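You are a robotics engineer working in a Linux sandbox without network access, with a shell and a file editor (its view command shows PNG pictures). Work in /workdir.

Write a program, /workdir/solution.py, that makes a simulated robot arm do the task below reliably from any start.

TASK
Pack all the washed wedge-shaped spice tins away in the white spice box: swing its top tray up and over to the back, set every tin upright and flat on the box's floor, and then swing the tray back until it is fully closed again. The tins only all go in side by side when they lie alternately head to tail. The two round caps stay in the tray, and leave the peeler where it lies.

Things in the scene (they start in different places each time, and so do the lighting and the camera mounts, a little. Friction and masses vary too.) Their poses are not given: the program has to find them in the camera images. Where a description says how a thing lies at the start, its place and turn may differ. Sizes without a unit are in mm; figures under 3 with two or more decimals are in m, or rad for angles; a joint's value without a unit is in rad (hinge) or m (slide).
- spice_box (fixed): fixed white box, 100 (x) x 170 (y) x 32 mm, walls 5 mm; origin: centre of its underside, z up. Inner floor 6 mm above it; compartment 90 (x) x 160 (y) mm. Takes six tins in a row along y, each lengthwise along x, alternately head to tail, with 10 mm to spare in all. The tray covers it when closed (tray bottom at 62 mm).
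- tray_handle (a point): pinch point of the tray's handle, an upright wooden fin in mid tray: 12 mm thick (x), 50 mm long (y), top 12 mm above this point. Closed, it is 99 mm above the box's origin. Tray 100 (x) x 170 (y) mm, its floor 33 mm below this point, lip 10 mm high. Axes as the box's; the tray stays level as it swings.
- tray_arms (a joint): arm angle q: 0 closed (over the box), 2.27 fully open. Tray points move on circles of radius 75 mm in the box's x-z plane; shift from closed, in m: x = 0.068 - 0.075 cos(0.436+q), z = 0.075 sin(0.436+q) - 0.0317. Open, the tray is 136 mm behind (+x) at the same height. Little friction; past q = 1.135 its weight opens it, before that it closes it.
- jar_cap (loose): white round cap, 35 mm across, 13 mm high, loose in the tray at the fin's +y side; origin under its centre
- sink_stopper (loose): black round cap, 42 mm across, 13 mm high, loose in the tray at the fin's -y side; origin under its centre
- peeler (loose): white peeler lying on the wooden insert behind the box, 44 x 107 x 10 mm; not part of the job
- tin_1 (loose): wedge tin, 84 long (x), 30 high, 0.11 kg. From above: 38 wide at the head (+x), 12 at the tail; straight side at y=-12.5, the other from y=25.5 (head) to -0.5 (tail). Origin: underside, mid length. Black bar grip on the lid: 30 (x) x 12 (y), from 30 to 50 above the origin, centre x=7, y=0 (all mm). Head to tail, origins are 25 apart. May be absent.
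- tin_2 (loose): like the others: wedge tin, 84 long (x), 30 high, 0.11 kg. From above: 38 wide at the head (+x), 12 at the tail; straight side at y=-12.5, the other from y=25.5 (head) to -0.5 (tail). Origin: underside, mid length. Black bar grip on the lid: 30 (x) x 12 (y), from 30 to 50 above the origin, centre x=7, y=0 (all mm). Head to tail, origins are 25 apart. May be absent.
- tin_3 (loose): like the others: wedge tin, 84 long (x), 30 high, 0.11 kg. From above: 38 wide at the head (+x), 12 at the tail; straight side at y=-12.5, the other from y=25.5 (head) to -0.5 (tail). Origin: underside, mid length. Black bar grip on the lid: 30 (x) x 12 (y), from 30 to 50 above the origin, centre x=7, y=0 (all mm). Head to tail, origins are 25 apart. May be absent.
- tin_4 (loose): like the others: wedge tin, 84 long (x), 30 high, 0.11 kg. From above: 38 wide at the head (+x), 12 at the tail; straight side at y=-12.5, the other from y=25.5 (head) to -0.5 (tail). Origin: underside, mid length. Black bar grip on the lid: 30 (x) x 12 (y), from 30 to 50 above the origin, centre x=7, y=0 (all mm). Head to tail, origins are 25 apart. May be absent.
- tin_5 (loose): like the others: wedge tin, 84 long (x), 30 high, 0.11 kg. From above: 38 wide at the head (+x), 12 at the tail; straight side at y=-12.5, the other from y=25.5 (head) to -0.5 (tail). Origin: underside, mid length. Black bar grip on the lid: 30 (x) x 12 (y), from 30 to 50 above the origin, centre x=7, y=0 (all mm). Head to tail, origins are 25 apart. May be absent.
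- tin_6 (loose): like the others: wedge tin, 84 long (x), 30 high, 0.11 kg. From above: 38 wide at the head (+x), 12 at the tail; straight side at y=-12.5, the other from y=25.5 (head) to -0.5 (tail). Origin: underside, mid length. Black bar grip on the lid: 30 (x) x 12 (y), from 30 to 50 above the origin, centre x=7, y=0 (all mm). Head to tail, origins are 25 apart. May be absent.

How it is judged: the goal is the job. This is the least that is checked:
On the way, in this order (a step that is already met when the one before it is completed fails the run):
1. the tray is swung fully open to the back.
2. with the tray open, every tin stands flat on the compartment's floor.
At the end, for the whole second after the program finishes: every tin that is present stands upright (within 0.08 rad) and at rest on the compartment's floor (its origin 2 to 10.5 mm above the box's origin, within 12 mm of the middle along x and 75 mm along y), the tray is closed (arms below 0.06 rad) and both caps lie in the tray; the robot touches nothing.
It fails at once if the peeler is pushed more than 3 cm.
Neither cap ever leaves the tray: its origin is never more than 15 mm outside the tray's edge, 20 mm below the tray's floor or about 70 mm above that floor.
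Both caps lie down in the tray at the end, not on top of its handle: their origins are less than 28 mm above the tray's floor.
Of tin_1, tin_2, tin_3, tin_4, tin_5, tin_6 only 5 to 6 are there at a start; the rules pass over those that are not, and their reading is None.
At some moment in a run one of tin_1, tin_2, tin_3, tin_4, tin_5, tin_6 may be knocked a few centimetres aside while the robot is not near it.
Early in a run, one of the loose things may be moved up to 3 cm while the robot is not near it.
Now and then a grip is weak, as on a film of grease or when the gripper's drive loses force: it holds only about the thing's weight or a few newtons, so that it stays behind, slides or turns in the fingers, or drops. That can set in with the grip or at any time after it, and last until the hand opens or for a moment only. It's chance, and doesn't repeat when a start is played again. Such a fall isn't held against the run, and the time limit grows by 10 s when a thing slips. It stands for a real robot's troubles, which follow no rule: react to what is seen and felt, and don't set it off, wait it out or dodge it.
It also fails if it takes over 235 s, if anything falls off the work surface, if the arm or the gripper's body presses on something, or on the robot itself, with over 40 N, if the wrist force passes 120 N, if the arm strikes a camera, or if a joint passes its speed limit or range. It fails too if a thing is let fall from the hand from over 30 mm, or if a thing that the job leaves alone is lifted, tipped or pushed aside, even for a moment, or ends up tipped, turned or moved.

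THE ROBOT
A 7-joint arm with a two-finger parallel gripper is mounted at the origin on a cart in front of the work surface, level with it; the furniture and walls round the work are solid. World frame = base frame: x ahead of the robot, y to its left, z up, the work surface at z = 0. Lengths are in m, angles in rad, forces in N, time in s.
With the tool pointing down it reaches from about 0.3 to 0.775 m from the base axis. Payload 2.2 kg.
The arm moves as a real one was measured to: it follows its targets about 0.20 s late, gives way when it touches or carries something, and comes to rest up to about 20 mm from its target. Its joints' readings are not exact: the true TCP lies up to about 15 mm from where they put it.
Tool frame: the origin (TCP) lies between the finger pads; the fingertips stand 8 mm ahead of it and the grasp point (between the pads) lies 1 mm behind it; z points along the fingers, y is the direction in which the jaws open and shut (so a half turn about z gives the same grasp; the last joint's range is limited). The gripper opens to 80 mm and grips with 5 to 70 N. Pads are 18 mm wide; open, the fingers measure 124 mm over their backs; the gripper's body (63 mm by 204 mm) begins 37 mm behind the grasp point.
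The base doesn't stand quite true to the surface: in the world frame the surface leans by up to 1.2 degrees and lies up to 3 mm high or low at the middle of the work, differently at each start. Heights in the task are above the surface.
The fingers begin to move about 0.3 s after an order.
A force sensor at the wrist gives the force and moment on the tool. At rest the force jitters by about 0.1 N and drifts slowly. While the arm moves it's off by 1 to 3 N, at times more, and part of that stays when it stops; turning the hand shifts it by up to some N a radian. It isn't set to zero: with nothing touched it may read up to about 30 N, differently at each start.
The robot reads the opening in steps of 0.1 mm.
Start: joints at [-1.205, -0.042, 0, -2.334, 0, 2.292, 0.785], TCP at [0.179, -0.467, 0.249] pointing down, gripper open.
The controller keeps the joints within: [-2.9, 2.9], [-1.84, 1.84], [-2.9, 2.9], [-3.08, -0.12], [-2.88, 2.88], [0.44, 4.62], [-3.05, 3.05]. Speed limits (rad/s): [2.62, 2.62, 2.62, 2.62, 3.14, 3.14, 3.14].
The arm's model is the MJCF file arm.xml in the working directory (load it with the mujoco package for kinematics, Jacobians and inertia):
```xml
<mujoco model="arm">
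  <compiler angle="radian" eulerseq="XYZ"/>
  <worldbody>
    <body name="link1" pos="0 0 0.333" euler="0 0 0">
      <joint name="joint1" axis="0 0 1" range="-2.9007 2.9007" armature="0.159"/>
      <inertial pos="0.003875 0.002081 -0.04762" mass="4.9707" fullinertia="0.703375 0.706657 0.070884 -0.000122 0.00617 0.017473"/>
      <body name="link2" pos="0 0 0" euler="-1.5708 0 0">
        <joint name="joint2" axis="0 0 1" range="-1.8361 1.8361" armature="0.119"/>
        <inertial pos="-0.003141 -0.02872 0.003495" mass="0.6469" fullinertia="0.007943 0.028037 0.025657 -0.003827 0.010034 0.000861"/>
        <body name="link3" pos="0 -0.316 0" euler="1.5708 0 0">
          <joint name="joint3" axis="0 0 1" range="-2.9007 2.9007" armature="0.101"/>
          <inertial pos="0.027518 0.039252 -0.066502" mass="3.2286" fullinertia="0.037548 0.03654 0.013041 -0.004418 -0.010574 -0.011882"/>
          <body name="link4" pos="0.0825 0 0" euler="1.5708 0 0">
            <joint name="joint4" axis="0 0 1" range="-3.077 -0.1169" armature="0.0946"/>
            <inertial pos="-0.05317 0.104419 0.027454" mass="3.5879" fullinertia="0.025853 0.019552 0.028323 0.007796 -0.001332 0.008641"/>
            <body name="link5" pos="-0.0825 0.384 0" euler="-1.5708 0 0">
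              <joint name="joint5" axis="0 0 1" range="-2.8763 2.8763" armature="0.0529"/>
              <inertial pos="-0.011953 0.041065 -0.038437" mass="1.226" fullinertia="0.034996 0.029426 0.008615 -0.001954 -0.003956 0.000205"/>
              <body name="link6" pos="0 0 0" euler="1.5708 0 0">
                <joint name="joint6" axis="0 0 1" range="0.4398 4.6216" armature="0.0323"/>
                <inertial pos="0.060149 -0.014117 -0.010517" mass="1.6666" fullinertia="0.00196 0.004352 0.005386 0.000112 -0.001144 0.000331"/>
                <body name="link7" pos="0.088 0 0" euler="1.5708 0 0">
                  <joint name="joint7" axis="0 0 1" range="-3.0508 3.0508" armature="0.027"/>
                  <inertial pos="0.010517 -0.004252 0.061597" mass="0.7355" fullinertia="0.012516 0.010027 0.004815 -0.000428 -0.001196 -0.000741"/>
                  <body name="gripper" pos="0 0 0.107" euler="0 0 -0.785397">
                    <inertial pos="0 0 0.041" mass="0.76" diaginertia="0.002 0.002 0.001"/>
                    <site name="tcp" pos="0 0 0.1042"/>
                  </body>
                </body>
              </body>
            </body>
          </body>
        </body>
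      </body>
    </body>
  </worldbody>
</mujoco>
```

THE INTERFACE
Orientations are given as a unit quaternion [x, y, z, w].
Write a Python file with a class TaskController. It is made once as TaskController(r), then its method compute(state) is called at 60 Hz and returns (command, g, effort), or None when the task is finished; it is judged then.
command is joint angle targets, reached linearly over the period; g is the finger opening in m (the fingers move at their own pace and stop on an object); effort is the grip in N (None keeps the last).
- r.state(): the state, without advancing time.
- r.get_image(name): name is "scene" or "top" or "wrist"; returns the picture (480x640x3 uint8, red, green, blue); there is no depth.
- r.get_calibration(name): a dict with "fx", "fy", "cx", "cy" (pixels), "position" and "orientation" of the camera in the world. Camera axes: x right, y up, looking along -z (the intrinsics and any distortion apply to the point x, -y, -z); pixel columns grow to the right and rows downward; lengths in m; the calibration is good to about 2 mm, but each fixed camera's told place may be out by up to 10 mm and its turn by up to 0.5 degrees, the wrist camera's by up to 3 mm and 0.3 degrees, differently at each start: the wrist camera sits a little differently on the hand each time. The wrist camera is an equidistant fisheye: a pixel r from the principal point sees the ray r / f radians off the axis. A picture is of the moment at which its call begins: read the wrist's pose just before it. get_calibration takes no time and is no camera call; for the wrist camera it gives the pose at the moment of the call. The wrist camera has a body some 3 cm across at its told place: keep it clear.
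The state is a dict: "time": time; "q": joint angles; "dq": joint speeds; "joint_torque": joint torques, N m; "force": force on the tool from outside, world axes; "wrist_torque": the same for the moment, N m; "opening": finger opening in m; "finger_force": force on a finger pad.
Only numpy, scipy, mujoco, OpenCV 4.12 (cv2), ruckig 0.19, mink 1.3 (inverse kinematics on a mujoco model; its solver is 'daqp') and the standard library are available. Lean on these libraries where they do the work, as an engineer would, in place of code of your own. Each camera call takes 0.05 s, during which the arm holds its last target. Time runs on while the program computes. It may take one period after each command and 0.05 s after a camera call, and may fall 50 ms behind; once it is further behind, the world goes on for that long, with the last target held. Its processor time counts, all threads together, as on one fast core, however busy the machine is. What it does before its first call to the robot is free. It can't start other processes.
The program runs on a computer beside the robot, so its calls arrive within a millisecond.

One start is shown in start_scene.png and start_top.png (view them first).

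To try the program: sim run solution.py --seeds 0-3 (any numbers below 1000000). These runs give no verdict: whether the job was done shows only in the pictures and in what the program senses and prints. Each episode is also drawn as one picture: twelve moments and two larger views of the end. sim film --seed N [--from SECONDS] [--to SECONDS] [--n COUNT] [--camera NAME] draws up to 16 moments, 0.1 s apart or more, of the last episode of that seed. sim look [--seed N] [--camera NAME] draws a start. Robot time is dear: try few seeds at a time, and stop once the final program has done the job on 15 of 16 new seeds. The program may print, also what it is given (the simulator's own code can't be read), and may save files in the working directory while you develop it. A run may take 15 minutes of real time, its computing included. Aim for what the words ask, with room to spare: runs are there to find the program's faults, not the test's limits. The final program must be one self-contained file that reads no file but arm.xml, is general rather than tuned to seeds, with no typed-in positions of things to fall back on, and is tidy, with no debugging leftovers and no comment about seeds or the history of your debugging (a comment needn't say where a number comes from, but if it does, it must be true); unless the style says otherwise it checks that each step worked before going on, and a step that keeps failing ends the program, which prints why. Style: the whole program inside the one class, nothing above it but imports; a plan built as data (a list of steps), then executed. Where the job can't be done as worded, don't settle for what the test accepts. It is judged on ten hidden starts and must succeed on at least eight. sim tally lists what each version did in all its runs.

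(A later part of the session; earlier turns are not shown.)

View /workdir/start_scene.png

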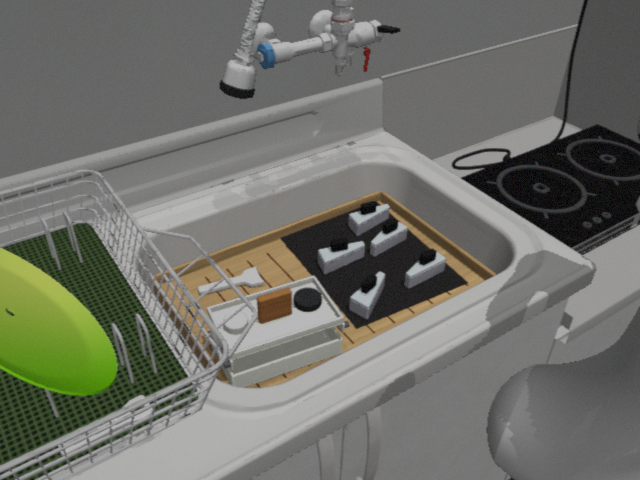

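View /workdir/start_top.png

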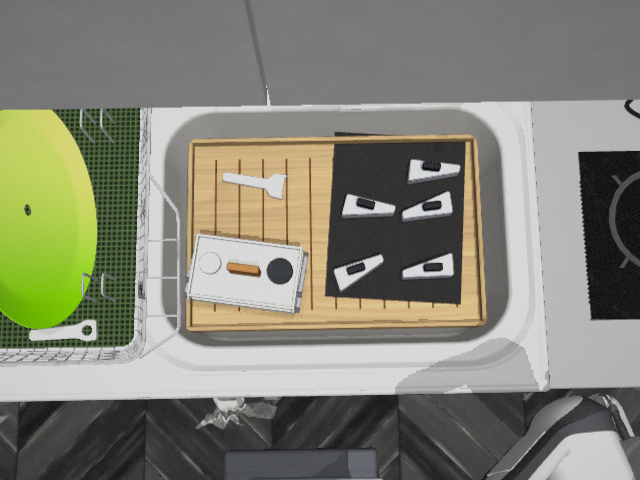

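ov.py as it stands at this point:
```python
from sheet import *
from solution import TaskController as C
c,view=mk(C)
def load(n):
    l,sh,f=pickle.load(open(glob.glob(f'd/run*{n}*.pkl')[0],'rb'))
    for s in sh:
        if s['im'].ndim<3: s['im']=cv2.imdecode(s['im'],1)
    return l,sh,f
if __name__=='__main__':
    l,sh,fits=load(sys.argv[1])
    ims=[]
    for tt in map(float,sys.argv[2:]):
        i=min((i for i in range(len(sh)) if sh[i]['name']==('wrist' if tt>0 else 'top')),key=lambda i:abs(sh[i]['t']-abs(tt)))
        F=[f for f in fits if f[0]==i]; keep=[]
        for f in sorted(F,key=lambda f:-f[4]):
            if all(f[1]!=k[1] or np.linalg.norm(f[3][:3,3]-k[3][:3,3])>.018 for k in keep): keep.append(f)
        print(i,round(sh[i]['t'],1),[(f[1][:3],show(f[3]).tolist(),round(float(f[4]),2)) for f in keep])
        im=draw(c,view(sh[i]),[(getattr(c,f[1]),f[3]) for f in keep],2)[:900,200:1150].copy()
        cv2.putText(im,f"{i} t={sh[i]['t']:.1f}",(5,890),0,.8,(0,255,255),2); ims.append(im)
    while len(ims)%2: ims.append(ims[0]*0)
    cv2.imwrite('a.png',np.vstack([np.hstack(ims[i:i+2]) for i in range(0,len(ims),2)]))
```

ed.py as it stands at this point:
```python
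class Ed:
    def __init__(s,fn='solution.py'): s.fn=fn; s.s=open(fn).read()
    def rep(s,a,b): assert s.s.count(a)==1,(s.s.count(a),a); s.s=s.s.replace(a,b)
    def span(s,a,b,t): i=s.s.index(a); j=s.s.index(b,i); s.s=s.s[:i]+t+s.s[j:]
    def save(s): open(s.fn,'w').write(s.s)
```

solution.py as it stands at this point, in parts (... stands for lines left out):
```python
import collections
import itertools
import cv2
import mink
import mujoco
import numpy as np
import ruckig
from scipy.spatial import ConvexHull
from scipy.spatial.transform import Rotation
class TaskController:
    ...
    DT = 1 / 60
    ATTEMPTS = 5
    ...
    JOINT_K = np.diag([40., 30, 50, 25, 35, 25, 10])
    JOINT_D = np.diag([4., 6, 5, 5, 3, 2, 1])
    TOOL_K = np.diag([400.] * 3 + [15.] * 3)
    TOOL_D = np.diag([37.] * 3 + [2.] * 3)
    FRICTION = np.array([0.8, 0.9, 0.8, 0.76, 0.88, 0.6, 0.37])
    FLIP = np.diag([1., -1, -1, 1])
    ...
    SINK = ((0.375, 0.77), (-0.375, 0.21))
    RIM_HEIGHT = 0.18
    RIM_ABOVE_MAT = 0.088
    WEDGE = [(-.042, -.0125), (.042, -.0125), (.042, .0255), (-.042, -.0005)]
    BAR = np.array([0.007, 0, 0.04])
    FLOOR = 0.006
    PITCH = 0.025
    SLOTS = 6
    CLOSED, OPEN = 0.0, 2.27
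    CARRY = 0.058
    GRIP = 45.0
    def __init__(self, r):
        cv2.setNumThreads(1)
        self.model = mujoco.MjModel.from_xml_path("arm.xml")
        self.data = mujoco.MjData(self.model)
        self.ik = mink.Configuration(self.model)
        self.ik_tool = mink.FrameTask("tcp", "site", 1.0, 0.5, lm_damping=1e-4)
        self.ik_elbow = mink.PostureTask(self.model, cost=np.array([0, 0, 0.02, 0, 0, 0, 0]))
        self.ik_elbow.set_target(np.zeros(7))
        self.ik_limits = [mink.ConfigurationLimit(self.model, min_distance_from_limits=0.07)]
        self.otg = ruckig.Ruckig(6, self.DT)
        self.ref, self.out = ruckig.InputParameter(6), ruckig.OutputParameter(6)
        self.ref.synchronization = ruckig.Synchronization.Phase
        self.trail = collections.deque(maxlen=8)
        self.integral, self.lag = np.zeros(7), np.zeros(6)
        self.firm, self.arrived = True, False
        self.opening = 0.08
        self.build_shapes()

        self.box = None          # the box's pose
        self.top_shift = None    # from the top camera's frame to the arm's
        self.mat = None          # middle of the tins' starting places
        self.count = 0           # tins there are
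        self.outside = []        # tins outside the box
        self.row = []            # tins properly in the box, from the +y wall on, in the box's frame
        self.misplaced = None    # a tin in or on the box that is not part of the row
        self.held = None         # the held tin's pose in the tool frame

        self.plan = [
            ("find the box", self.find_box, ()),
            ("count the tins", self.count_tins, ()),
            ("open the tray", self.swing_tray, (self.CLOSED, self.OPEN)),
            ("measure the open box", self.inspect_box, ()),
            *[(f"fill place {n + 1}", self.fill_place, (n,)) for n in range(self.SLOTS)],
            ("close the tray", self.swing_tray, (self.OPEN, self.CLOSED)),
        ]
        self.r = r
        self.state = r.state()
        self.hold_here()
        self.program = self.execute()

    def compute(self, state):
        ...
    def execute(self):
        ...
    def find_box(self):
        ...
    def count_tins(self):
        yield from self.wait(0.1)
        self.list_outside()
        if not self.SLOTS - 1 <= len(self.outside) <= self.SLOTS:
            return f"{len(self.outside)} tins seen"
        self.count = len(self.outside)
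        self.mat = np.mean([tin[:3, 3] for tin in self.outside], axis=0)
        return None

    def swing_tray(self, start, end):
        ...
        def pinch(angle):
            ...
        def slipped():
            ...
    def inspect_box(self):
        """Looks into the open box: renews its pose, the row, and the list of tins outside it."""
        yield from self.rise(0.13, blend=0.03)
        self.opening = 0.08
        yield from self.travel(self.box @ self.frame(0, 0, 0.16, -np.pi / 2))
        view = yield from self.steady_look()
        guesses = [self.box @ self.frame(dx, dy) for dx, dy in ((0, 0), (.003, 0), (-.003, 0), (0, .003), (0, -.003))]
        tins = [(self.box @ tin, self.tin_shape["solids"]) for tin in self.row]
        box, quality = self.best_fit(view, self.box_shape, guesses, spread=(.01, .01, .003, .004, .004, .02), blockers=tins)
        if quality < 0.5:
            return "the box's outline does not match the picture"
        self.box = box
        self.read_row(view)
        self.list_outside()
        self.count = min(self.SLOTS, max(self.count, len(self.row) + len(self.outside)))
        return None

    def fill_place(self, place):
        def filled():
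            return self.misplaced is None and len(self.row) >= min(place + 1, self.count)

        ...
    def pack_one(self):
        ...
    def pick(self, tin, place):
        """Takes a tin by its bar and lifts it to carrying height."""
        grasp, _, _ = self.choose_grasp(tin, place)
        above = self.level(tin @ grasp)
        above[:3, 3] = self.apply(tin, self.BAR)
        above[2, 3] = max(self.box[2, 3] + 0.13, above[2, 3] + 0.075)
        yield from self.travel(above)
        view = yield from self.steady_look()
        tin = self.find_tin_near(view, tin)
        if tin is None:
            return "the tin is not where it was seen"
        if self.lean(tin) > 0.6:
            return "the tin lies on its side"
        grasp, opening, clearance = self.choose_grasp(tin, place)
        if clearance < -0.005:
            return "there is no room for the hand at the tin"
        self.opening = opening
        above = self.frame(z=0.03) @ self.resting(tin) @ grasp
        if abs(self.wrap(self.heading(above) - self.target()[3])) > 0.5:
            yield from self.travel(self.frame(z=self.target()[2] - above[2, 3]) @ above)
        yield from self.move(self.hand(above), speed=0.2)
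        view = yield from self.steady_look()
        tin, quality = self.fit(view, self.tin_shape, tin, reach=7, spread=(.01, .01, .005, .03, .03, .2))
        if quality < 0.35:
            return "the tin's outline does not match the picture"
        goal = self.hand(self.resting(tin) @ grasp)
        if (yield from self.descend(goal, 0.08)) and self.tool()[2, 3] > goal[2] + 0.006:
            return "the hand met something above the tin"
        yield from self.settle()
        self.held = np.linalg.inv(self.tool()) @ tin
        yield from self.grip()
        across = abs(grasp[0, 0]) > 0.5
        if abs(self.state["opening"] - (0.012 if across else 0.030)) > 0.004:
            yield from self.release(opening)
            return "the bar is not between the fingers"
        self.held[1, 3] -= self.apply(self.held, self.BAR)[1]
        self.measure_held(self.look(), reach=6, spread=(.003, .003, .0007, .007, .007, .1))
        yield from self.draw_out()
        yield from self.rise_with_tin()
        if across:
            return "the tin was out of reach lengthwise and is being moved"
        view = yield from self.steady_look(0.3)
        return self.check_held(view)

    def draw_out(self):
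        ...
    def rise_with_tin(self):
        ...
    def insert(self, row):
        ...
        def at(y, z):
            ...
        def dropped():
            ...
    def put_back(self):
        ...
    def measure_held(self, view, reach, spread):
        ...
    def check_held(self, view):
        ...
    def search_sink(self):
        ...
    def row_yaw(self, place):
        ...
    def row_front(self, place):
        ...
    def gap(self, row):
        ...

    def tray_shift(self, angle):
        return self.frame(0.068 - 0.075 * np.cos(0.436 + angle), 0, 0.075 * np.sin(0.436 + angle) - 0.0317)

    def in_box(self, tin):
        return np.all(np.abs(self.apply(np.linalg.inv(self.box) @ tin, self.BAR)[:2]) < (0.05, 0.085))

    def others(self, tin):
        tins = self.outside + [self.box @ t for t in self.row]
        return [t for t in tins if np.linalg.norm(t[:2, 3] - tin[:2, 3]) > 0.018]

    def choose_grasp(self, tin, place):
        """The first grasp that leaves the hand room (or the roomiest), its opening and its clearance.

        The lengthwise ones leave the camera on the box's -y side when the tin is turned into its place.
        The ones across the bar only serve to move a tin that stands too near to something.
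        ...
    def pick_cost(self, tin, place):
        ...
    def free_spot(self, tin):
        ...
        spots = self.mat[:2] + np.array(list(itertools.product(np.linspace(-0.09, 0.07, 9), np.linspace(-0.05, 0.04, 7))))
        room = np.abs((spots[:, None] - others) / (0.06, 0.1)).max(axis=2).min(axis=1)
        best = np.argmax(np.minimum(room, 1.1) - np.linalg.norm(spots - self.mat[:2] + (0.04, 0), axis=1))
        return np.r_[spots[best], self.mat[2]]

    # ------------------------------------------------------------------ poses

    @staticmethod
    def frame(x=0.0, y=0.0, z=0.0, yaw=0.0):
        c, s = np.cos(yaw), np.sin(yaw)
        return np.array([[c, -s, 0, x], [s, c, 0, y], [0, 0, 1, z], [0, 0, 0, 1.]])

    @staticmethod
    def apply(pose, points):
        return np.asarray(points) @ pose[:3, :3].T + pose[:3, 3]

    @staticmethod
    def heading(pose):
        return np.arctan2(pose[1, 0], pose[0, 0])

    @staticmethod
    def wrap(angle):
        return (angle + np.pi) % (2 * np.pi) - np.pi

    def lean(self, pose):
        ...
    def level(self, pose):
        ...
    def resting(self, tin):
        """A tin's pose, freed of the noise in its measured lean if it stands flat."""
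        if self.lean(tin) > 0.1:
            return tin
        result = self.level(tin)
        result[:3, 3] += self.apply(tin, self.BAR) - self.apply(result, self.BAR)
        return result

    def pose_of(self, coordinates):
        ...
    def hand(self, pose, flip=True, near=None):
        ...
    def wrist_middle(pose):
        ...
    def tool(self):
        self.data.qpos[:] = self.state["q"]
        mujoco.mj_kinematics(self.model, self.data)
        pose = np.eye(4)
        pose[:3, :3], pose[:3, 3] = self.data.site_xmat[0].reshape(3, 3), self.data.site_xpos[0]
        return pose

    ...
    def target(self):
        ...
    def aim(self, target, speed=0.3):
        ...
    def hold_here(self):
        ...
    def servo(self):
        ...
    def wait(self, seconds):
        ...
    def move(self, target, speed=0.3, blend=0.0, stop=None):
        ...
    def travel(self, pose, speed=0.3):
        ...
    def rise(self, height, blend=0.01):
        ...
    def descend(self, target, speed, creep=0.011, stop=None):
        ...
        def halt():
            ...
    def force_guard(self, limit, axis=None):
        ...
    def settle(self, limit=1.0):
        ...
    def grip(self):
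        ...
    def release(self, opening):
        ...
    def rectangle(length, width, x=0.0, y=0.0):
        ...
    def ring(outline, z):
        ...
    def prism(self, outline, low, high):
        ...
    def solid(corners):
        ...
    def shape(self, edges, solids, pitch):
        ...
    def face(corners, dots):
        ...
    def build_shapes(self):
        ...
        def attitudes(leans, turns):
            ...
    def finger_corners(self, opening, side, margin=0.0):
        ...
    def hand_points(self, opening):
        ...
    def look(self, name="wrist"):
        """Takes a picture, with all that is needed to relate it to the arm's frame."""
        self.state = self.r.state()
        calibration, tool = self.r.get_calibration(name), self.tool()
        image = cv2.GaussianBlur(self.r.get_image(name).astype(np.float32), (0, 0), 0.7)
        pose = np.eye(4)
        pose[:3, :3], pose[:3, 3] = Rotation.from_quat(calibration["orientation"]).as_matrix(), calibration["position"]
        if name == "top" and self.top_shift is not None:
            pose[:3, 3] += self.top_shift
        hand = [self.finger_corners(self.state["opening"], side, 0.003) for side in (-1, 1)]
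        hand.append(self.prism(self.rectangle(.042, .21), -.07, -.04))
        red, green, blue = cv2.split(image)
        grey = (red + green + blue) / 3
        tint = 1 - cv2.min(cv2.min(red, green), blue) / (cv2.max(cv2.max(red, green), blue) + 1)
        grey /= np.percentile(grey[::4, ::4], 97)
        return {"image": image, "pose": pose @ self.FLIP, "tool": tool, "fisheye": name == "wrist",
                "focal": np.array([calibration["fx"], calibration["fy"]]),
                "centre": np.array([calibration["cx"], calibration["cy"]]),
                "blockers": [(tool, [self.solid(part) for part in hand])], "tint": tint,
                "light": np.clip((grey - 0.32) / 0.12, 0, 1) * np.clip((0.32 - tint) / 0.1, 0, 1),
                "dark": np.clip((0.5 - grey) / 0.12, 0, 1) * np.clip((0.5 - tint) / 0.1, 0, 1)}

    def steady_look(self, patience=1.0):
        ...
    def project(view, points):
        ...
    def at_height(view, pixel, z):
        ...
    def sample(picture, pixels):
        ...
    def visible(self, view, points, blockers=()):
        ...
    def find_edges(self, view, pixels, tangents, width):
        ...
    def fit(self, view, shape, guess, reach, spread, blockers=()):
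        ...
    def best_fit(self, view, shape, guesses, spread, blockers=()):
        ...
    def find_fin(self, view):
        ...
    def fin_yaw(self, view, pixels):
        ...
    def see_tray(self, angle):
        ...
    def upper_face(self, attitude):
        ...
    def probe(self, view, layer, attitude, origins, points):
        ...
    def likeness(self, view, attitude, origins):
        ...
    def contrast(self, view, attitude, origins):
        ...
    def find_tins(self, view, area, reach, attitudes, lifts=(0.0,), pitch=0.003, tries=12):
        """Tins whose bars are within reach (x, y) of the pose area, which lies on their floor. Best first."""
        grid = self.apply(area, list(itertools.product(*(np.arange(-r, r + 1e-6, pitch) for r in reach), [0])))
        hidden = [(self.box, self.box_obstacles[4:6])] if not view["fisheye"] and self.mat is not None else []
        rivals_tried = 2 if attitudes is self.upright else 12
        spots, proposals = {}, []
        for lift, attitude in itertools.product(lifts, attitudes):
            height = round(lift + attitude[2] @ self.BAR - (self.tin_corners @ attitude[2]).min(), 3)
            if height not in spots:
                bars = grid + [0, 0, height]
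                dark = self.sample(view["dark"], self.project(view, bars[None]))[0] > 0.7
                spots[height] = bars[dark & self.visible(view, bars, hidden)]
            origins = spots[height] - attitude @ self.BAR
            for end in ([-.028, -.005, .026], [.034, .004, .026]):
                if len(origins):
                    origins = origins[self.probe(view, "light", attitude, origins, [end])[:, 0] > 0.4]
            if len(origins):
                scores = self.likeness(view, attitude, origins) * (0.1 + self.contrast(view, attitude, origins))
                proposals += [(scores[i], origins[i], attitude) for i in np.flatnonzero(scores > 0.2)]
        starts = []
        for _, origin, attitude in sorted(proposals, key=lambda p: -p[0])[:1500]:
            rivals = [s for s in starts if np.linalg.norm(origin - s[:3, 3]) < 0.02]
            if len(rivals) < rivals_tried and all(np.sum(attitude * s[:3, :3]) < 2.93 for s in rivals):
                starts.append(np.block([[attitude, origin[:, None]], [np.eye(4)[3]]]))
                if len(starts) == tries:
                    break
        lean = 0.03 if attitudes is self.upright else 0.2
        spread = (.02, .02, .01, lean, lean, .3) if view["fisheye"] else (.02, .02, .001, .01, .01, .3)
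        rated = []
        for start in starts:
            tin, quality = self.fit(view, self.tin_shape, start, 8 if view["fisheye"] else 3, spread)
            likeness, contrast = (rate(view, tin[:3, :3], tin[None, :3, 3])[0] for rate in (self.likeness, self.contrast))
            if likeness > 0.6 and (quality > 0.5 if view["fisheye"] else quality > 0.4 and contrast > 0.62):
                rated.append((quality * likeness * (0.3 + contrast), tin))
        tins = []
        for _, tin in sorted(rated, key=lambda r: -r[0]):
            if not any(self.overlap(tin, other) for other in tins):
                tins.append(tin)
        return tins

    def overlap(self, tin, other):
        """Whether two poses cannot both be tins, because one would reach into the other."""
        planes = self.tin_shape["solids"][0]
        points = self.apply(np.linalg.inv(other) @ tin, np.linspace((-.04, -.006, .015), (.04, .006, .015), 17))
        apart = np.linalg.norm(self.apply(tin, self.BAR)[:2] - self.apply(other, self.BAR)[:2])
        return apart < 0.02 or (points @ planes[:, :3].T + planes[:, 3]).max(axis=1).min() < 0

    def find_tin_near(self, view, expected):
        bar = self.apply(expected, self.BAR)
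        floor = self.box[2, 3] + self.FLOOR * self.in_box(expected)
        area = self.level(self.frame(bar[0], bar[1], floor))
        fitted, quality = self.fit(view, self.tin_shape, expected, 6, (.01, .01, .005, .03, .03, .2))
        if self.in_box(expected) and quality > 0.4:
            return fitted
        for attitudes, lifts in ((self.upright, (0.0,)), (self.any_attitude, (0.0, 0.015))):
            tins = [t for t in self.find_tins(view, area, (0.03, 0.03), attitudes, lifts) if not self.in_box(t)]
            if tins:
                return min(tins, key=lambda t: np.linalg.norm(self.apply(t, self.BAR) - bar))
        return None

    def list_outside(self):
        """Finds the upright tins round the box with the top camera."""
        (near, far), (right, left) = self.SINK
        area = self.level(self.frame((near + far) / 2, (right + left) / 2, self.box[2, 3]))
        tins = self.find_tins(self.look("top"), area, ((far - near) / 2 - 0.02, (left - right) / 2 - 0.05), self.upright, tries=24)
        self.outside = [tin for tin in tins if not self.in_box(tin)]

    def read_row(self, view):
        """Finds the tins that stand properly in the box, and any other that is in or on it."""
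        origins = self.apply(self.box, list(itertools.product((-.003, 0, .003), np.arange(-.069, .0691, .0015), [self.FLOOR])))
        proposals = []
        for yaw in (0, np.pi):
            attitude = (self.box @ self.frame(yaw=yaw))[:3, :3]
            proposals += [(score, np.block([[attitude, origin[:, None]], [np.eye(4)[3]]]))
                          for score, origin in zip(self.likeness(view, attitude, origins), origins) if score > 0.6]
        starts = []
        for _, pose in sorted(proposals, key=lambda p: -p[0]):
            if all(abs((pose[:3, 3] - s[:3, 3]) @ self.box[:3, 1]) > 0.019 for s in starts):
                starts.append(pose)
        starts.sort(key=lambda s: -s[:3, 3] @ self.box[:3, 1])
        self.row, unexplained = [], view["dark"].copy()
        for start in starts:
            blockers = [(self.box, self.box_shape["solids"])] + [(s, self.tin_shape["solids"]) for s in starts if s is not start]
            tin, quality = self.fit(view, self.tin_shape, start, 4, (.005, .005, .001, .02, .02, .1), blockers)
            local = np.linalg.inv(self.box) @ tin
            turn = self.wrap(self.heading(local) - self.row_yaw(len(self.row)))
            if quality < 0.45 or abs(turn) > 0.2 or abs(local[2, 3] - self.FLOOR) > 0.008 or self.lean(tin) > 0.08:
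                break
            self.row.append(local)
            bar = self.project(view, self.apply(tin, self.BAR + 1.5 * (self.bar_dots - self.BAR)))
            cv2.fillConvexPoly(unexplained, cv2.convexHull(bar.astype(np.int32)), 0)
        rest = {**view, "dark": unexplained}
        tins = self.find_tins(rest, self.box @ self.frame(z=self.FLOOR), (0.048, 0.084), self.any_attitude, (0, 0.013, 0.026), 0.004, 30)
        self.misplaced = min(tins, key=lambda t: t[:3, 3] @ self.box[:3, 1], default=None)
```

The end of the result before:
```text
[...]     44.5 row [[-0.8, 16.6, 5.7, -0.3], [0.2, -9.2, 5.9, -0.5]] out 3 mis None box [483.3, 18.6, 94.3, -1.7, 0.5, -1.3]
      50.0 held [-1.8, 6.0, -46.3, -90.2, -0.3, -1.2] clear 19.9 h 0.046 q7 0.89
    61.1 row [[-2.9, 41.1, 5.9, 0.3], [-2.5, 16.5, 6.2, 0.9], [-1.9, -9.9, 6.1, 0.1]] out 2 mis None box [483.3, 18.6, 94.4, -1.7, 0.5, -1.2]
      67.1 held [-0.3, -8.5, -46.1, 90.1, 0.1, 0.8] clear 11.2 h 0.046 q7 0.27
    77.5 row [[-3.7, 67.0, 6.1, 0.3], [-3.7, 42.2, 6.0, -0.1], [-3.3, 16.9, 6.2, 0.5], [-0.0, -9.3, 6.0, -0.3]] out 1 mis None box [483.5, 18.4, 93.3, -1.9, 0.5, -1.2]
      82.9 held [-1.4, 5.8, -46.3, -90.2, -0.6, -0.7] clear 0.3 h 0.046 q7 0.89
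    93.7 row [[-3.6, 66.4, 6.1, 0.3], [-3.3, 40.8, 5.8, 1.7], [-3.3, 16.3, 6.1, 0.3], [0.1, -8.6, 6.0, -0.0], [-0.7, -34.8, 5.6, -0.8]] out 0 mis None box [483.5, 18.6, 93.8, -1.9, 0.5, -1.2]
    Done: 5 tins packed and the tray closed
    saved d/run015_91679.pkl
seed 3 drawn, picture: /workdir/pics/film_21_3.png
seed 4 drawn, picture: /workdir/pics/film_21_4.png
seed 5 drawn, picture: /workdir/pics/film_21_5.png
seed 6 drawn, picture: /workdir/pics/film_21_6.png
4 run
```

```bash
cd /workdir; python ov.py 14615 28.9 -40.8; cp a.png b.png; python ov.py 82806 62.2 85.6 97.2 143.8; python -c "
import cv2,numpy as np
cv2.imwrite('a.png',np.vstack([cv2.imread('b.png')[:800],cv2.imread('a.png')[100:800],cv2.imread('a.png')[1000:1700]]))"
```

View /workdir/a.png

```text
13 28.5 [('box', [499.2, 39.6, 88.0, -4.9, -0.2, -0.1], 1.0), ('tin', [498.8, 30.0, 91.9, 174.6, 1.2, 0.1], 0.88), ('tin', [502.5, 27.3, 110.9, 173.1, 7.7, -3.1], 0.62), ('tin', [501.9, -15.3, 131.2, 12.9, 14.6, -77.1], 0.48), ('tin', [514.1, 98.6, 104.0, 173.0, 9.5, 3.4], 0.45), ('tin', [510.3, 112.2, 89.2, -8.9, -6.5, 0.4], 0.41), ('tin', [524.6, 114.8, 158.4, 98.2, 14.8, -87.9], 0.34), ('tin', [500.8, 4.2, 113.2, 159.3, 8.9, 21.3], 0.32), ('tin', [501.1, 49.9, 95.8, 155.6, -9.2, -26.8], 0.32), ('tin', [477.6, 40.0, 94.6, 25.1, 1.5, 21.2], 0.31), ('tin', [501.0, 116.2, 130.6, -107.5, -0.6, 29.8], 0.2)]
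22 40.8 [('tin', [660.4, -128.3, 88.4, -106.7, 0.1, 0.1], 0.99), ('tin', [621.6, -241.5, 88.5, 89.8, 0.1, -0.0], 0.82), ('tin', [458.9, -229.3, 87.8, -96.0, -0.0, 0.1], 0.76), ('tin', [544.7, -230.5, 88.1, 107.5, -0.0, -0.2], 0.64), ('tin', [528.3, 18.7, 87.6, 176.6, -0.0, -0.0], 0.62), ('tin', [424.3, 19.7, 87.3, -16.9, -0.0, -0.0], 0.53), ('tin', [439.9, 7.3, 87.3, 105.0, -0.0, 0.0], 0.51), ('tin', [503.7, 13.5, 87.6, 8.6, 0.0, 0.0], 0.45), ('tin', [423.8, -210.3, 87.6, 0.0, 0.0, -0.0], 0.42), ('tin', [509.2, -210.5, 87.9, -169.8, 0.0, 0.0], 0.41), ('tin', [425.3, -272.8, 87.7, -169.7, 0.0, -0.0], 0.41), ('tin', [482.6, 3.8, 87.5, 17.9, -0.0, 0.1], 0.4), ('tin', [634.6, -187.2, 88.5, 44.6, 0.0, 0.0], 0.4), ('tin', [411.0, -253.7, 87.7, -4.0, -0.0, 0.0], 0.36), ('tin', [465.8, 19.2, 87.4, -20.2, -0.0, -0.0], 0.35), ('tin', [412.5, -230.7, 87.6, -5.4, -0.0, 0.0], 0.33), ('tin', [581.2, -226.6, 88.3, -156.7, 0.0, 0.0], 0.33), ('tin', [491.2, -205.3, 87.9, 172.7, 0.1, 0.0], 0.32), ('tin', [591.2, -254.5, 88.4, 164.9, 0.0, 0.0], 0.3)]
29 61.7 [('box', [499.6, 36.6, 89.4, -7.4, -0.2, -1.6], 0.94), ('tin', [497.0, 28.2, 92.6, 172.4, -0.2, 1.4], 0.75), ('tin', [503.2, 26.4, 110.7, 171.3, 5.3, -3.6], 0.69), ('tin', [501.9, 60.9, 93.8, -8.2, 0.5, 11.9], 0.64), ('tin', [509.0, 77.3, 131.3, 170.5, 5.5, -25.5], 0.64), ('tin', [506.6, 50.2, 133.1, -7.0, -9.3, 11.6], 0.57), ('tin', [504.2, 87.3, 101.1, 171.3, 0.8, -10.5], 0.47), ('tin', [503.2, 68.5, 110.9, 4.7, -4.1, 25.8], 0.43), ('tin', [505.9, 104.1, 93.6, 168.6, -0.1, 2.0], 0.37), ('tin', [478.9, 32.2, 96.3, -5.6, 5.8, 1.8], 0.32)]
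45 85.0 [('box', [499.5, 36.7, 89.4, -7.5, -0.2, -1.6], 0.97), ('tin', [494.1, 26.0, 98.2, 173.3, -5.7, 2.4], 0.7), ('tin', [506.9, 25.7, 113.3, 168.7, 15.1, -5.1], 0.68), ('tin', [500.7, 59.6, 98.3, -8.1, 1.7, 13.0], 0.64), ('tin', [508.7, 76.3, 129.9, 169.1, 4.5, -21.9], 0.52), ('tin', [502.1, 83.3, 109.1, 172.2, -2.2, -7.2], 0.51), ('tin', [505.3, 47.3, 137.8, -10.4, -10.0, 11.9], 0.49), ('tin', [540.2, 79.9, 123.7, -84.0, 1.3, 93.4], 0.41), ('tin', [505.9, 104.0, 93.6, 168.3, -0.0, 1.8], 0.4), ('tin', [490.6, 42.5, 108.5, -33.5, 3.8, -30.8], 0.36)]
53 96.8 [('box', [499.6, 37.2, 88.5, -7.4, -0.2, -1.5], 0.94), ('tin', [501.7, 77.8, 93.2, 172.7, 0.1, 1.5], 0.8), ('tin', [501.4, 53.8, 93.9, -6.5, -0.5, -1.2], 0.79), ('tin', [495.2, 24.1, 94.6, 171.8, -0.1, 1.2], 0.78), ('tin', [509.0, 67.8, 144.1, 1.8, 13.1, -97.9], 0.57), ('tin', [505.3, 110.6, 104.2, 163.8, -16.2, -6.2], 0.53), ('tin', [505.4, 87.4, 115.5, -5.3, 2.0, -17.1], 0.51), ('tin', [535.9, 121.0, 89.9, 176.6, 1.3, -3.2], 0.46), ('tin', [510.3, 110.3, 122.9, -1.9, 1.3, 23.8], 0.46), ('tin', [510.6, 95.5, 94.2, 164.1, -4.3, 24.6], 0.45), ('tin', [515.8, 81.2, 129.7, -12.7, -16.7, -7.6], 0.44), ('tin', [519.3, -3.3, 106.5, 83.0, -2.1, 24.9], 0.44), ('tin', [509.8, 136.6, 96.9, 16.3, -1.5, 29.9], 0.42), ('tin', [446.3, 128.8, 99.6, -32.8, 13.6, 9.3], 0.31), ('tin', [490.9, 128.3, 104.8, 21.6, 1.2, 28.3], 0.27)]
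77 143.7 [('tin', [491.7, -28.2, 96.6, -7.9, -0.1, -1.0], 0.96), ('box', [499.6, 36.7, 89.0, -7.5, -0.3, -1.4], 0.93), ('tin', [505.2, 102.8, 93.3, 172.5, 0.1, 1.0], 0.84), ('tin', [504.4, 78.4, 93.9, -8.1, -0.1, -0.9], 0.83), ('tin', [494.6, 2.4, 95.7, 172.2, 0.2, 1.1], 0.81), ('tin', [498.8, 53.7, 94.6, 172.6, 0.1, 0.9], 0.78), ('tin', [498.3, 28.0, 95.1, -7.5, -0.7, -1.4], 0.76), ('tin', [521.8, 17.7, 107.4, 83.6, -4.1, 24.9], 0.4)]
```

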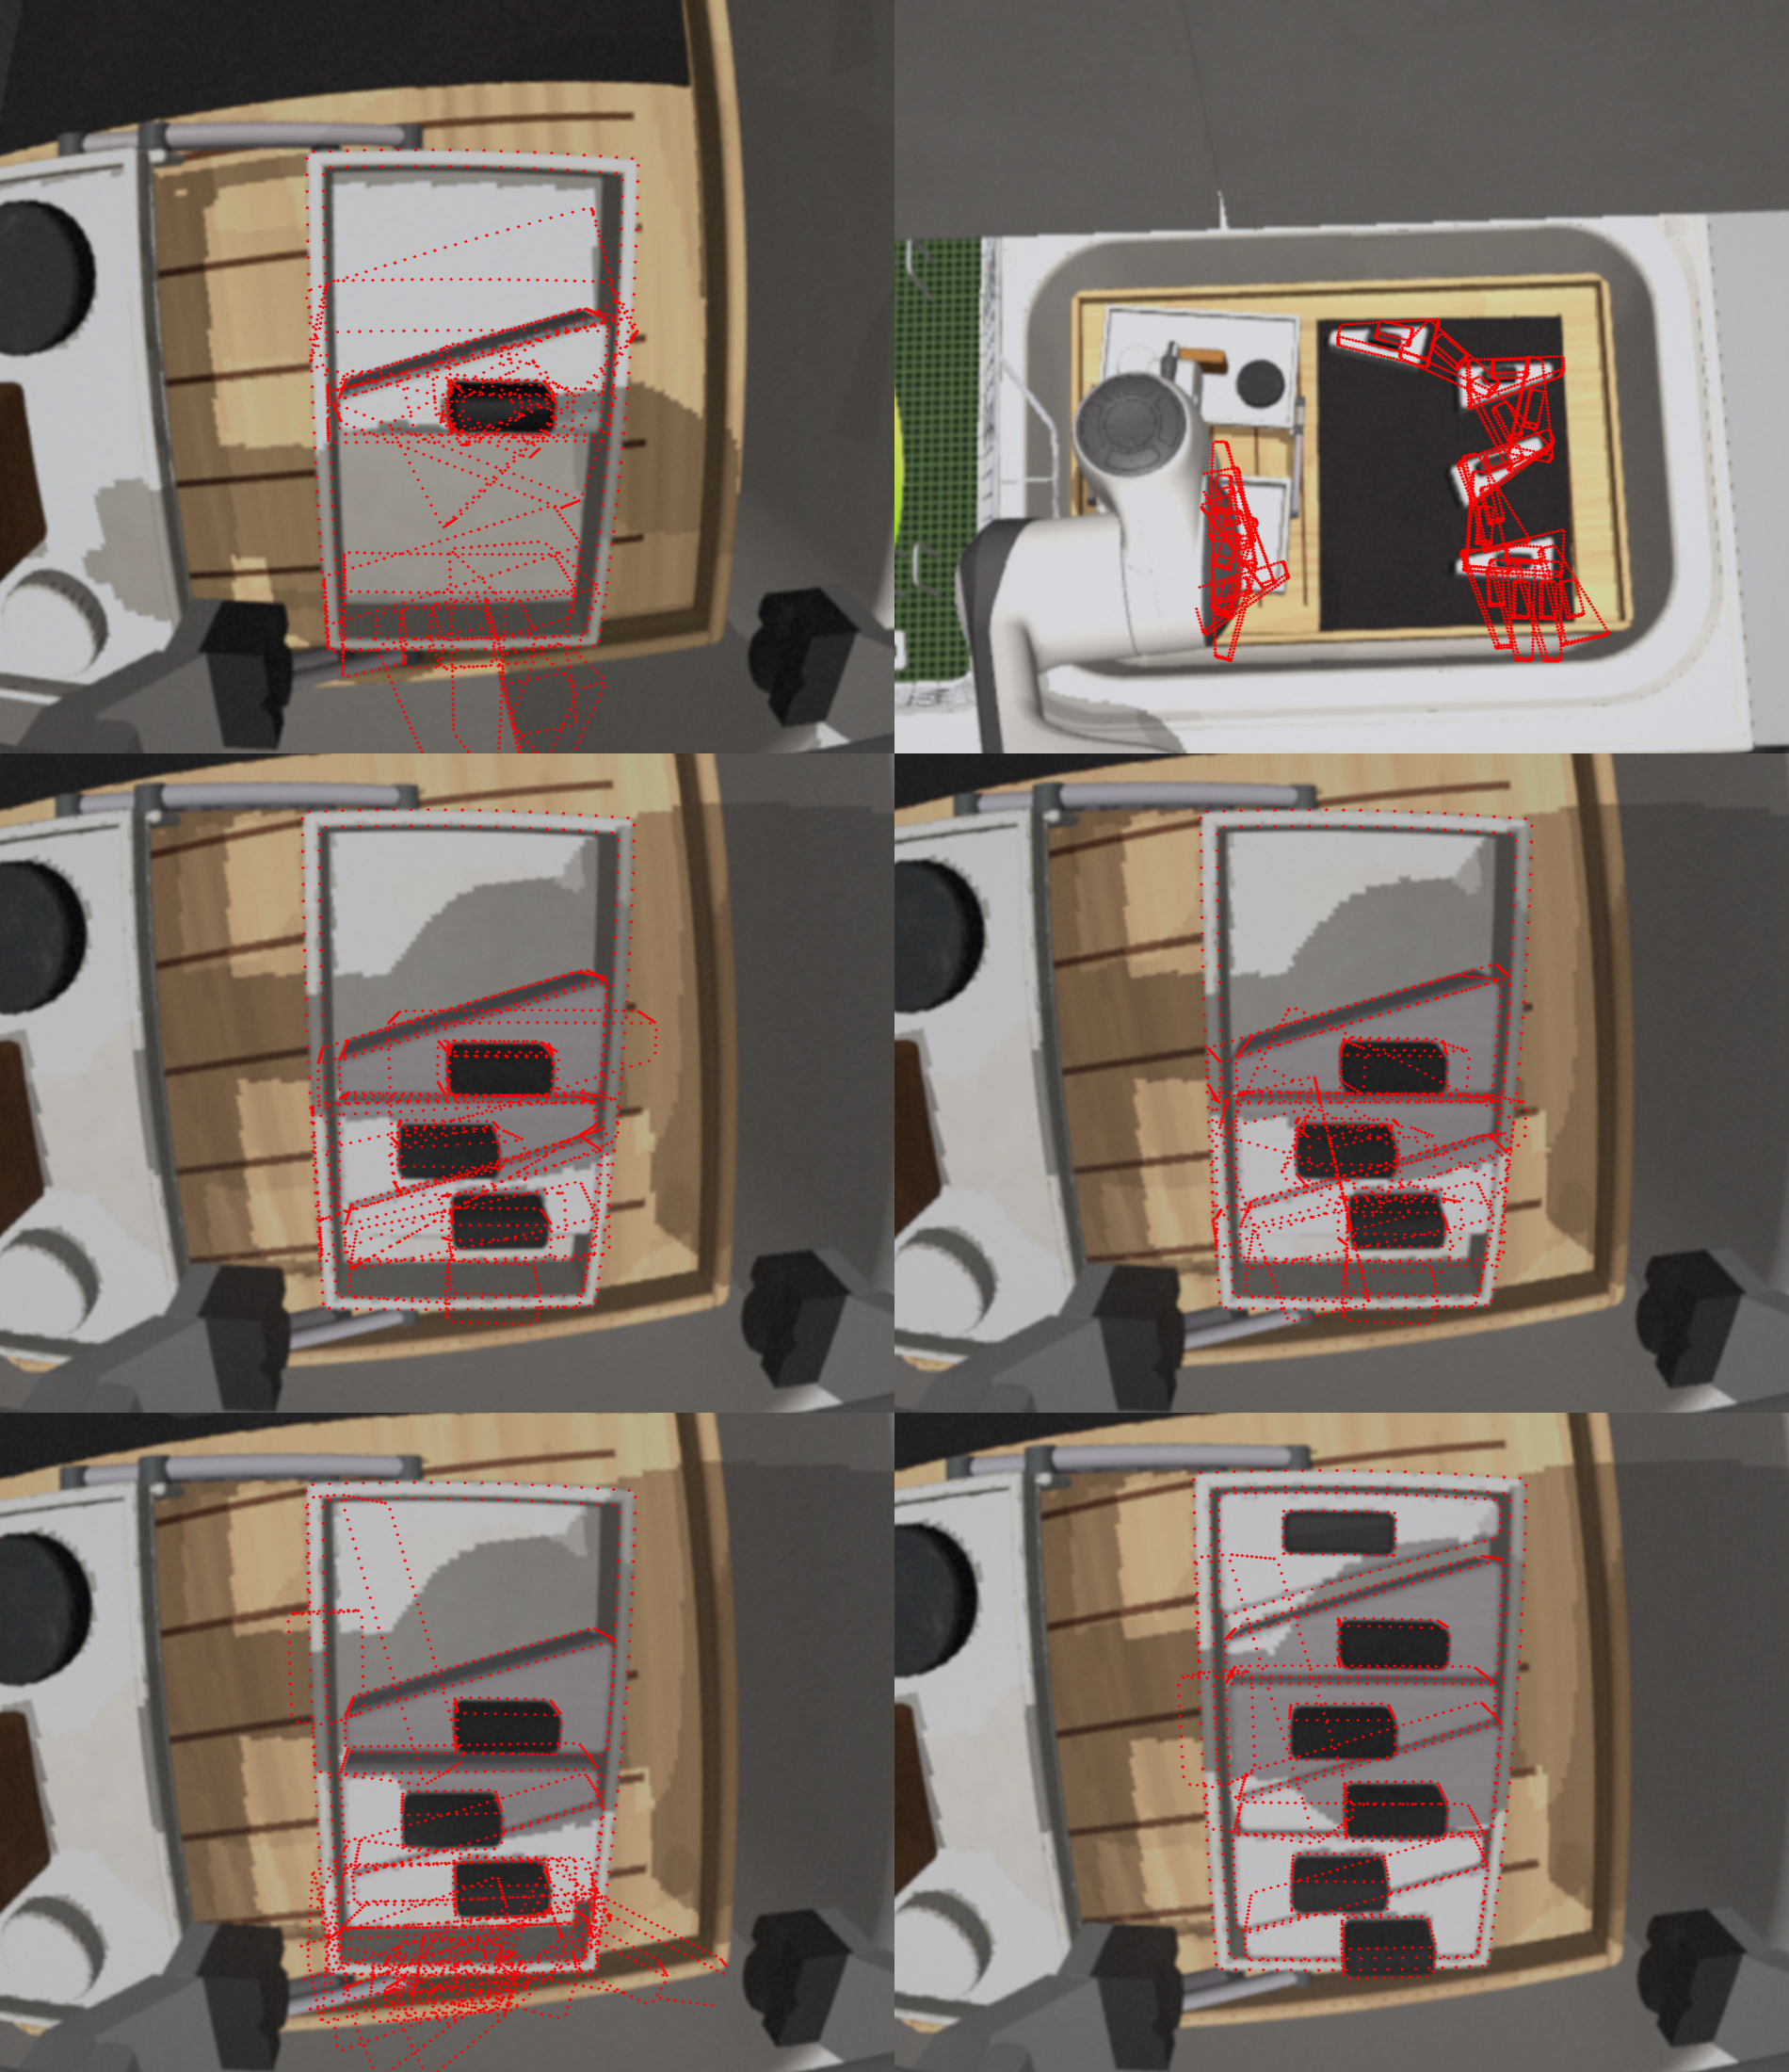

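```bash
cd /workdir; python - <<'E'
from ed import *
e=Ed()
e.rep('''        self.read_row(view)
        self.list_outside()
        self.count = min(self.SLOTS, max(self.count, len(self.row) + len(self.outside)))
        return None
''','''        self.list_outside()
        self.read_row(view)
        self.misplaced = self.find_misplaced(view) if len(self.row) + len(self.outside) < self.count else None
        return None
''')
e.rep('''            return self.misplaced is None and len(self.row) >= min(place + 1, self.count)
''','''            return self.misplaced is None and (len(self.row) > place or len(self.row) >= self.count and not self.outside)
''')
e.rep("# a tin in or on the box that","# a tin in, on or next to the box that")
e.rep('''"blockers": [(tool, [self.solid(part) for part in hand])], "tint": tint,''','''"blockers": [(tool, [self.solid(part) for part in hand])], "grey": grey, "tint": tint,''')
e.rep('''        tin = self.find_tin_near(view, tin)
        if tin is None:
            return "the tin is not where it was seen"
''','''        self.outside = self.others(tin, self.outside)
        tin = self.find_tin_near(view, tin)
        if tin is None:
            return "the tin is not where it was seen"
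        tin = self.resting(tin)
''')
e.rep("above = self.frame(z=0.03) @ self.resting(tin) @ grasp","above = self.frame(z=0.03) @ tin @ grasp")
e.rep('''    def others(self, tin):
        tins = self.outside + [self.box @ t for t in self.row]
        return [t for t in tins if np.linalg.norm(t[:2, 3] - tin[:2, 3]) > 0.018]
''','''    def others(self, tin, among=None):
        among = self.outside + [self.box @ t for t in self.row] if among is None else among
        return [other for other in among if not self.overlap(tin, other)]
''')
e.rep("if self.lean(tin) > 0.1:","if self.lean(tin) > 0.14:")
e.rep('''        hidden = [(self.box, self.box_obstacles[4:6])] if not view["fisheye"] and self.mat is not None else []
''','')
e.rep("self.visible(view, bars, hidden)","self.visible(view, bars)")
e.s=e.s[:e.s.index("    def find_tin_near(")]+'''    def find_tin_near(self, view, expected):
        """Finds a tin again, searching ever more widely."""
        bar = self.apply(expected, self.BAR)
        if self.in_box(expected) or self.lean(expected) > 0.14:
            tin, quality = self.fit(view, self.tin_shape, expected, 6, (.01, .01, .005, .03, .03, .2))
            if quality > 0.45:
                return tin
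        area = self.level(self.frame(bar[0], bar[1], self.box[2, 3]))
        for reach, attitudes, lifts in ((0.02, self.upright, (0,)), (0.066, self.upright, (0,)), (0.03, self.any_attitude, (0, 0.015))):
            tins = [t for t in self.find_tins(view, area, (reach, reach), attitudes, lifts) if not self.in_box(t)]
            if tins:
                return min(tins, key=lambda t: np.linalg.norm(self.apply(t, self.BAR) - bar))
        return None

    def list_outside(self):
        """Finds the upright tins on the box's -y side with the top camera."""
        (near, far), (right, _) = self.SINK
        left = self.box[1, 3] - 0.08
        area = self.level(self.frame((near + far) / 2, (right + left) / 2, self.box[2, 3]))
        area = area @ self.frame(yaw=-self.heading(area))
        tins = self.find_tins(self.look("top"), area, ((far - near) / 2 - 0.02, (left - right) / 2), self.upright, tries=24)
        self.outside = [tin for tin in tins if not self.in_box(tin)]

    @staticmethod
    def short_dark(view, kernel):
        """The view with only those dark patches that are shorter than the kernel, which leaves out shaded walls."""
        surround = cv2.morphologyEx(view["grey"], cv2.MORPH_CLOSE, np.ones(kernel, np.uint8))
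        return {**view, "dark": view["dark"] * np.clip((0.85 - view["grey"] / (surround + 1e-3)) / 0.12, 0, 1)}

    def read_row(self, view):
        """Finds the tins that stand head to tail on the box's floor."""
        view = self.short_dark(view, (1, 95))
        origins = self.apply(self.box, list(itertools.product((-.003, 0, .003), np.arange(-.069, .0691, .0015), [self.FLOOR])))
        proposals = []
        for yaw in (0, np.pi):
            attitude = (self.box @ self.frame(yaw=yaw))[:3, :3]
            proposals += [(score, self.posed(attitude, origin))
                          for score, origin in zip(self.likeness(view, attitude, origins), origins) if score > 0.6]
        starts = []
        for _, pose in sorted(proposals, key=lambda p: -p[0]):
            if all(abs((pose[:3, 3] - s[:3, 3]) @ self.box[:3, 1]) > 0.019 for s in starts):
                starts.append(pose)
        self.row = []
        for start in sorted(starts, key=lambda s: -s[:3, 3] @ self.box[:3, 1]):
            blockers = [(self.box, self.box_shape["solids"])] + [(s, self.tin_shape["solids"]) for s in starts if s is not start]
            tin, quality = self.fit(view, self.tin_shape, start, 4, (.005, .005, .001, .02, .02, .1), blockers)
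            local = np.linalg.inv(self.box) @ tin
            turn = self.wrap(self.heading(local) - self.row_yaw(len(self.row)))
            if quality < 0.55 or abs(turn) > 0.2 or abs(local[2, 3] - self.FLOOR) > 0.005 or self.lean(tin) > 0.08:
                break
            self.row.append(local)

    def find_misplaced(self, view):
        """Looks in and round the box for a tin that is not part of the row."""
        view = self.short_dark(self.short_dark(view, (1, 125)), (125, 1))
        for tin in self.row:
            bar = self.project(view, self.apply(self.box @ tin, self.BAR + 1.5 * (self.bar_dots - self.BAR)))
            cv2.fillConvexPoly(view["dark"], cv2.convexHull(bar.astype(np.int32)), 0)
        area = self.box @ self.frame(0, -0.012, self.FLOOR / 2)
        tins = self.find_tins(view, area, (0.076, 0.096), self.any_attitude, (0, 0.014, 0.028), 0.004, 36)
        return next((tin for tin in tins if len(self.others(tin, self.outside)) == len(self.outside)), None)
'''
e.rep("np.block([[attitude, origin[:, None]], [np.eye(4)[3]]])","self.posed(attitude, origin)")
e.rep('''    @staticmethod
    def apply(''','''    @staticmethod
    def posed(attitude, origin):
        pose = np.eye(4)
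        pose[:3, :3], pose[:3, 3] = attitude, origin
        return pose

    @staticmethod
    def apply(''')
e.rep('''        pose = np.eye(4)
        pose[:3, :3], pose[:3, 3] = self.data.site_xmat[0].reshape(3, 3), self.data.site_xpos[0]
        return pose
''','''        return self.posed(self.data.site_xmat[0].reshape(3, 3), self.data.site_xpos[0])
''')
e.rep('''        pose = np.eye(4)
        pose[:3, :3], pose[:3, 3] = Rotation.from_quat(calibration["orientation"]).as_matrix(), calibration["position"]
''','''        pose = self.posed(Rotation.from_quat(calibration["orientation"]).as_matrix(), calibration["position"])
''')
e.save()
E
cat > t4.py <<'E'
from ov import *
import time
for n in sys.argv[1:]:
    l,sh,fits=load(n)
    for i in range(4,len(sh)-1):
        if sh[i+1]['name']!='top': continue
        F=[f for f in fits if f[0]==i and f[1]=='box_shape']
        if not F: continue
        c.box=F[-1][3]; v=view(sh[i]); Q=[]; of=C.fit
        c.fit=lambda *a,**k:(lambda r:(Q.append(round(float(r[1]),2)),r)[1])(of(c,*a,**k))
        c.read_row(v); q=list(Q); t=time.time(); c.outside=[]; m=c.find_misplaced(v); t=time.time()-t
        c.r.sh=sh[i+1]; c.list_outside()
        L=[round(float(c.likeness(c.short_dark(v,(1,95)),(c.box@T)[:3,:3],(c.box@T)[None,:3,3])[0]),2) for T in c.row]
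        print(n,round(sh[i]['t']),len(c.row),len(c.outside),q,L,None if m is None else show(np.linalg.inv(c.box)@m),round(t,2))
E
python t4.py 42279 64427 82806 14615 91679
```

```text
42279 14 0 6 [] [] None 0.19
42279 28 1 5 [0.81] [0.99] None 0.14
42279 44 2 4 [0.72, 0.74] [0.98, 1.0] None 0.12
42279 60 3 3 [0.76, 0.79, 0.78] [1.0, 1.0, 0.99] None 0.12
42279 78 3 3 [0.72, 0.8, 0.75] [1.0, 1.0, 1.0] None 0.12
42279 95 3 3 [0.76, 0.7, 0.73] [1.0, 1.0, 1.0] None 0.11
42279 112 3 3 [0.75, 0.79, 0.74] [1.0, 1.0, 1.0] None 0.11
42279 129 3 3 [0.75, 0.75, 0.73] [1.0, 1.0, 1.0] None 0.12
42279 147 3 3 [0.74, 0.77, 0.72] [1.0, 1.0, 1.0] None 0.12
64427 14 0 6 [] [] None 0.2
64427 27 1 5 [0.71] [0.9] None 0.21
64427 33 1 5 [0.69] [0.9] None 0.21
64427 49 2 4 [0.67, 0.69] [0.93, 0.96] None 0.16
64427 65 3 3 [0.73, 0.73, 0.62] [0.98, 0.98, 0.98] None 0.18
64427 82 4 2 [0.84, 0.79, 0.65, 0.7] [0.99, 0.91, 0.98, 0.99] None 0.13
64427 99 5 1 [0.86, 0.81, 0.7, 0.77, 0.68] [0.99, 0.91, 0.97, 0.99, 0.99] None 0.13
64427 113 6 0 [0.85, 0.8, 0.66, 0.82, 0.76, 0.94] [1.0, 0.91, 0.99, 1.0, 0.99, 1.0] None 0.14
82806 14 0 6 [] [] None 0.49
82806 28 1 5 [0.76] [1.0] None 0.53
82806 45 2 4 [0.77, 0.75] [1.0, 1.0] None 0.48
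82806 62 3 3 [0.85, 0.75, 0.77] [1.0, 1.0, 1.0] None 0.54
82806 73 3 3 [0.82, 0.74, 0.69] [1.0, 1.0, 1.0] None 0.52
82806 85 3 3 [0.8, 0.7, 0.81] [0.99, 1.0, 1.0] None 0.52
82806 97 3 3 [0.82, 0.77, 0.8] [0.98, 1.0, 1.0] None 0.52
82806 113 4 2 [0.89, 0.85, 0.69, 0.72] [1.0, 0.84, 1.0, 1.0] None 0.18
82806 129 5 1 [0.84, 0.85, 0.79, 0.75, 0.8] [1.0, 1.0, 1.0, 1.0, 1.0] None 0.18
82806 144 6 0 [0.83, 0.84, 0.79, 0.74, 0.81, 0.95] [1.0, 1.0, 1.0, 1.0, 1.0, 1.0] None 0.22
14615 14 0 5 [] [] None 0.15
14615 28 1 4 [0.81] [1.0] None 0.21
14615 40 1 4 [0.83] [1.0] None 0.2
14615 52 1 4 [0.88] [1.0] None 0.21
14615 64 1 4 [0.8] [1.0] None 0.21
14615 75 1 4 [0.76] [0.99] None 0.21
91679 14 0 5 [] [] None 0.14
91679 28 1 4 [0.77] [0.95] None 0.19
91679 44 2 3 [0.73, 0.74] [0.99, 0.95] None 0.16
91679 61 3 2 [0.78, 0.76, 0.69] [0.99, 0.93, 1.0] None 0.17
91679 77 4 1 [0.91, 0.85, 0.79, 0.7] [0.99, 0.99, 0.97, 1.0] None 0.14
91679 94 5 0 [0.9, 0.85, 0.75, 0.65, 0.82] [1.0, 0.95, 0.99, 0.99, 0.97] None 0.14
```

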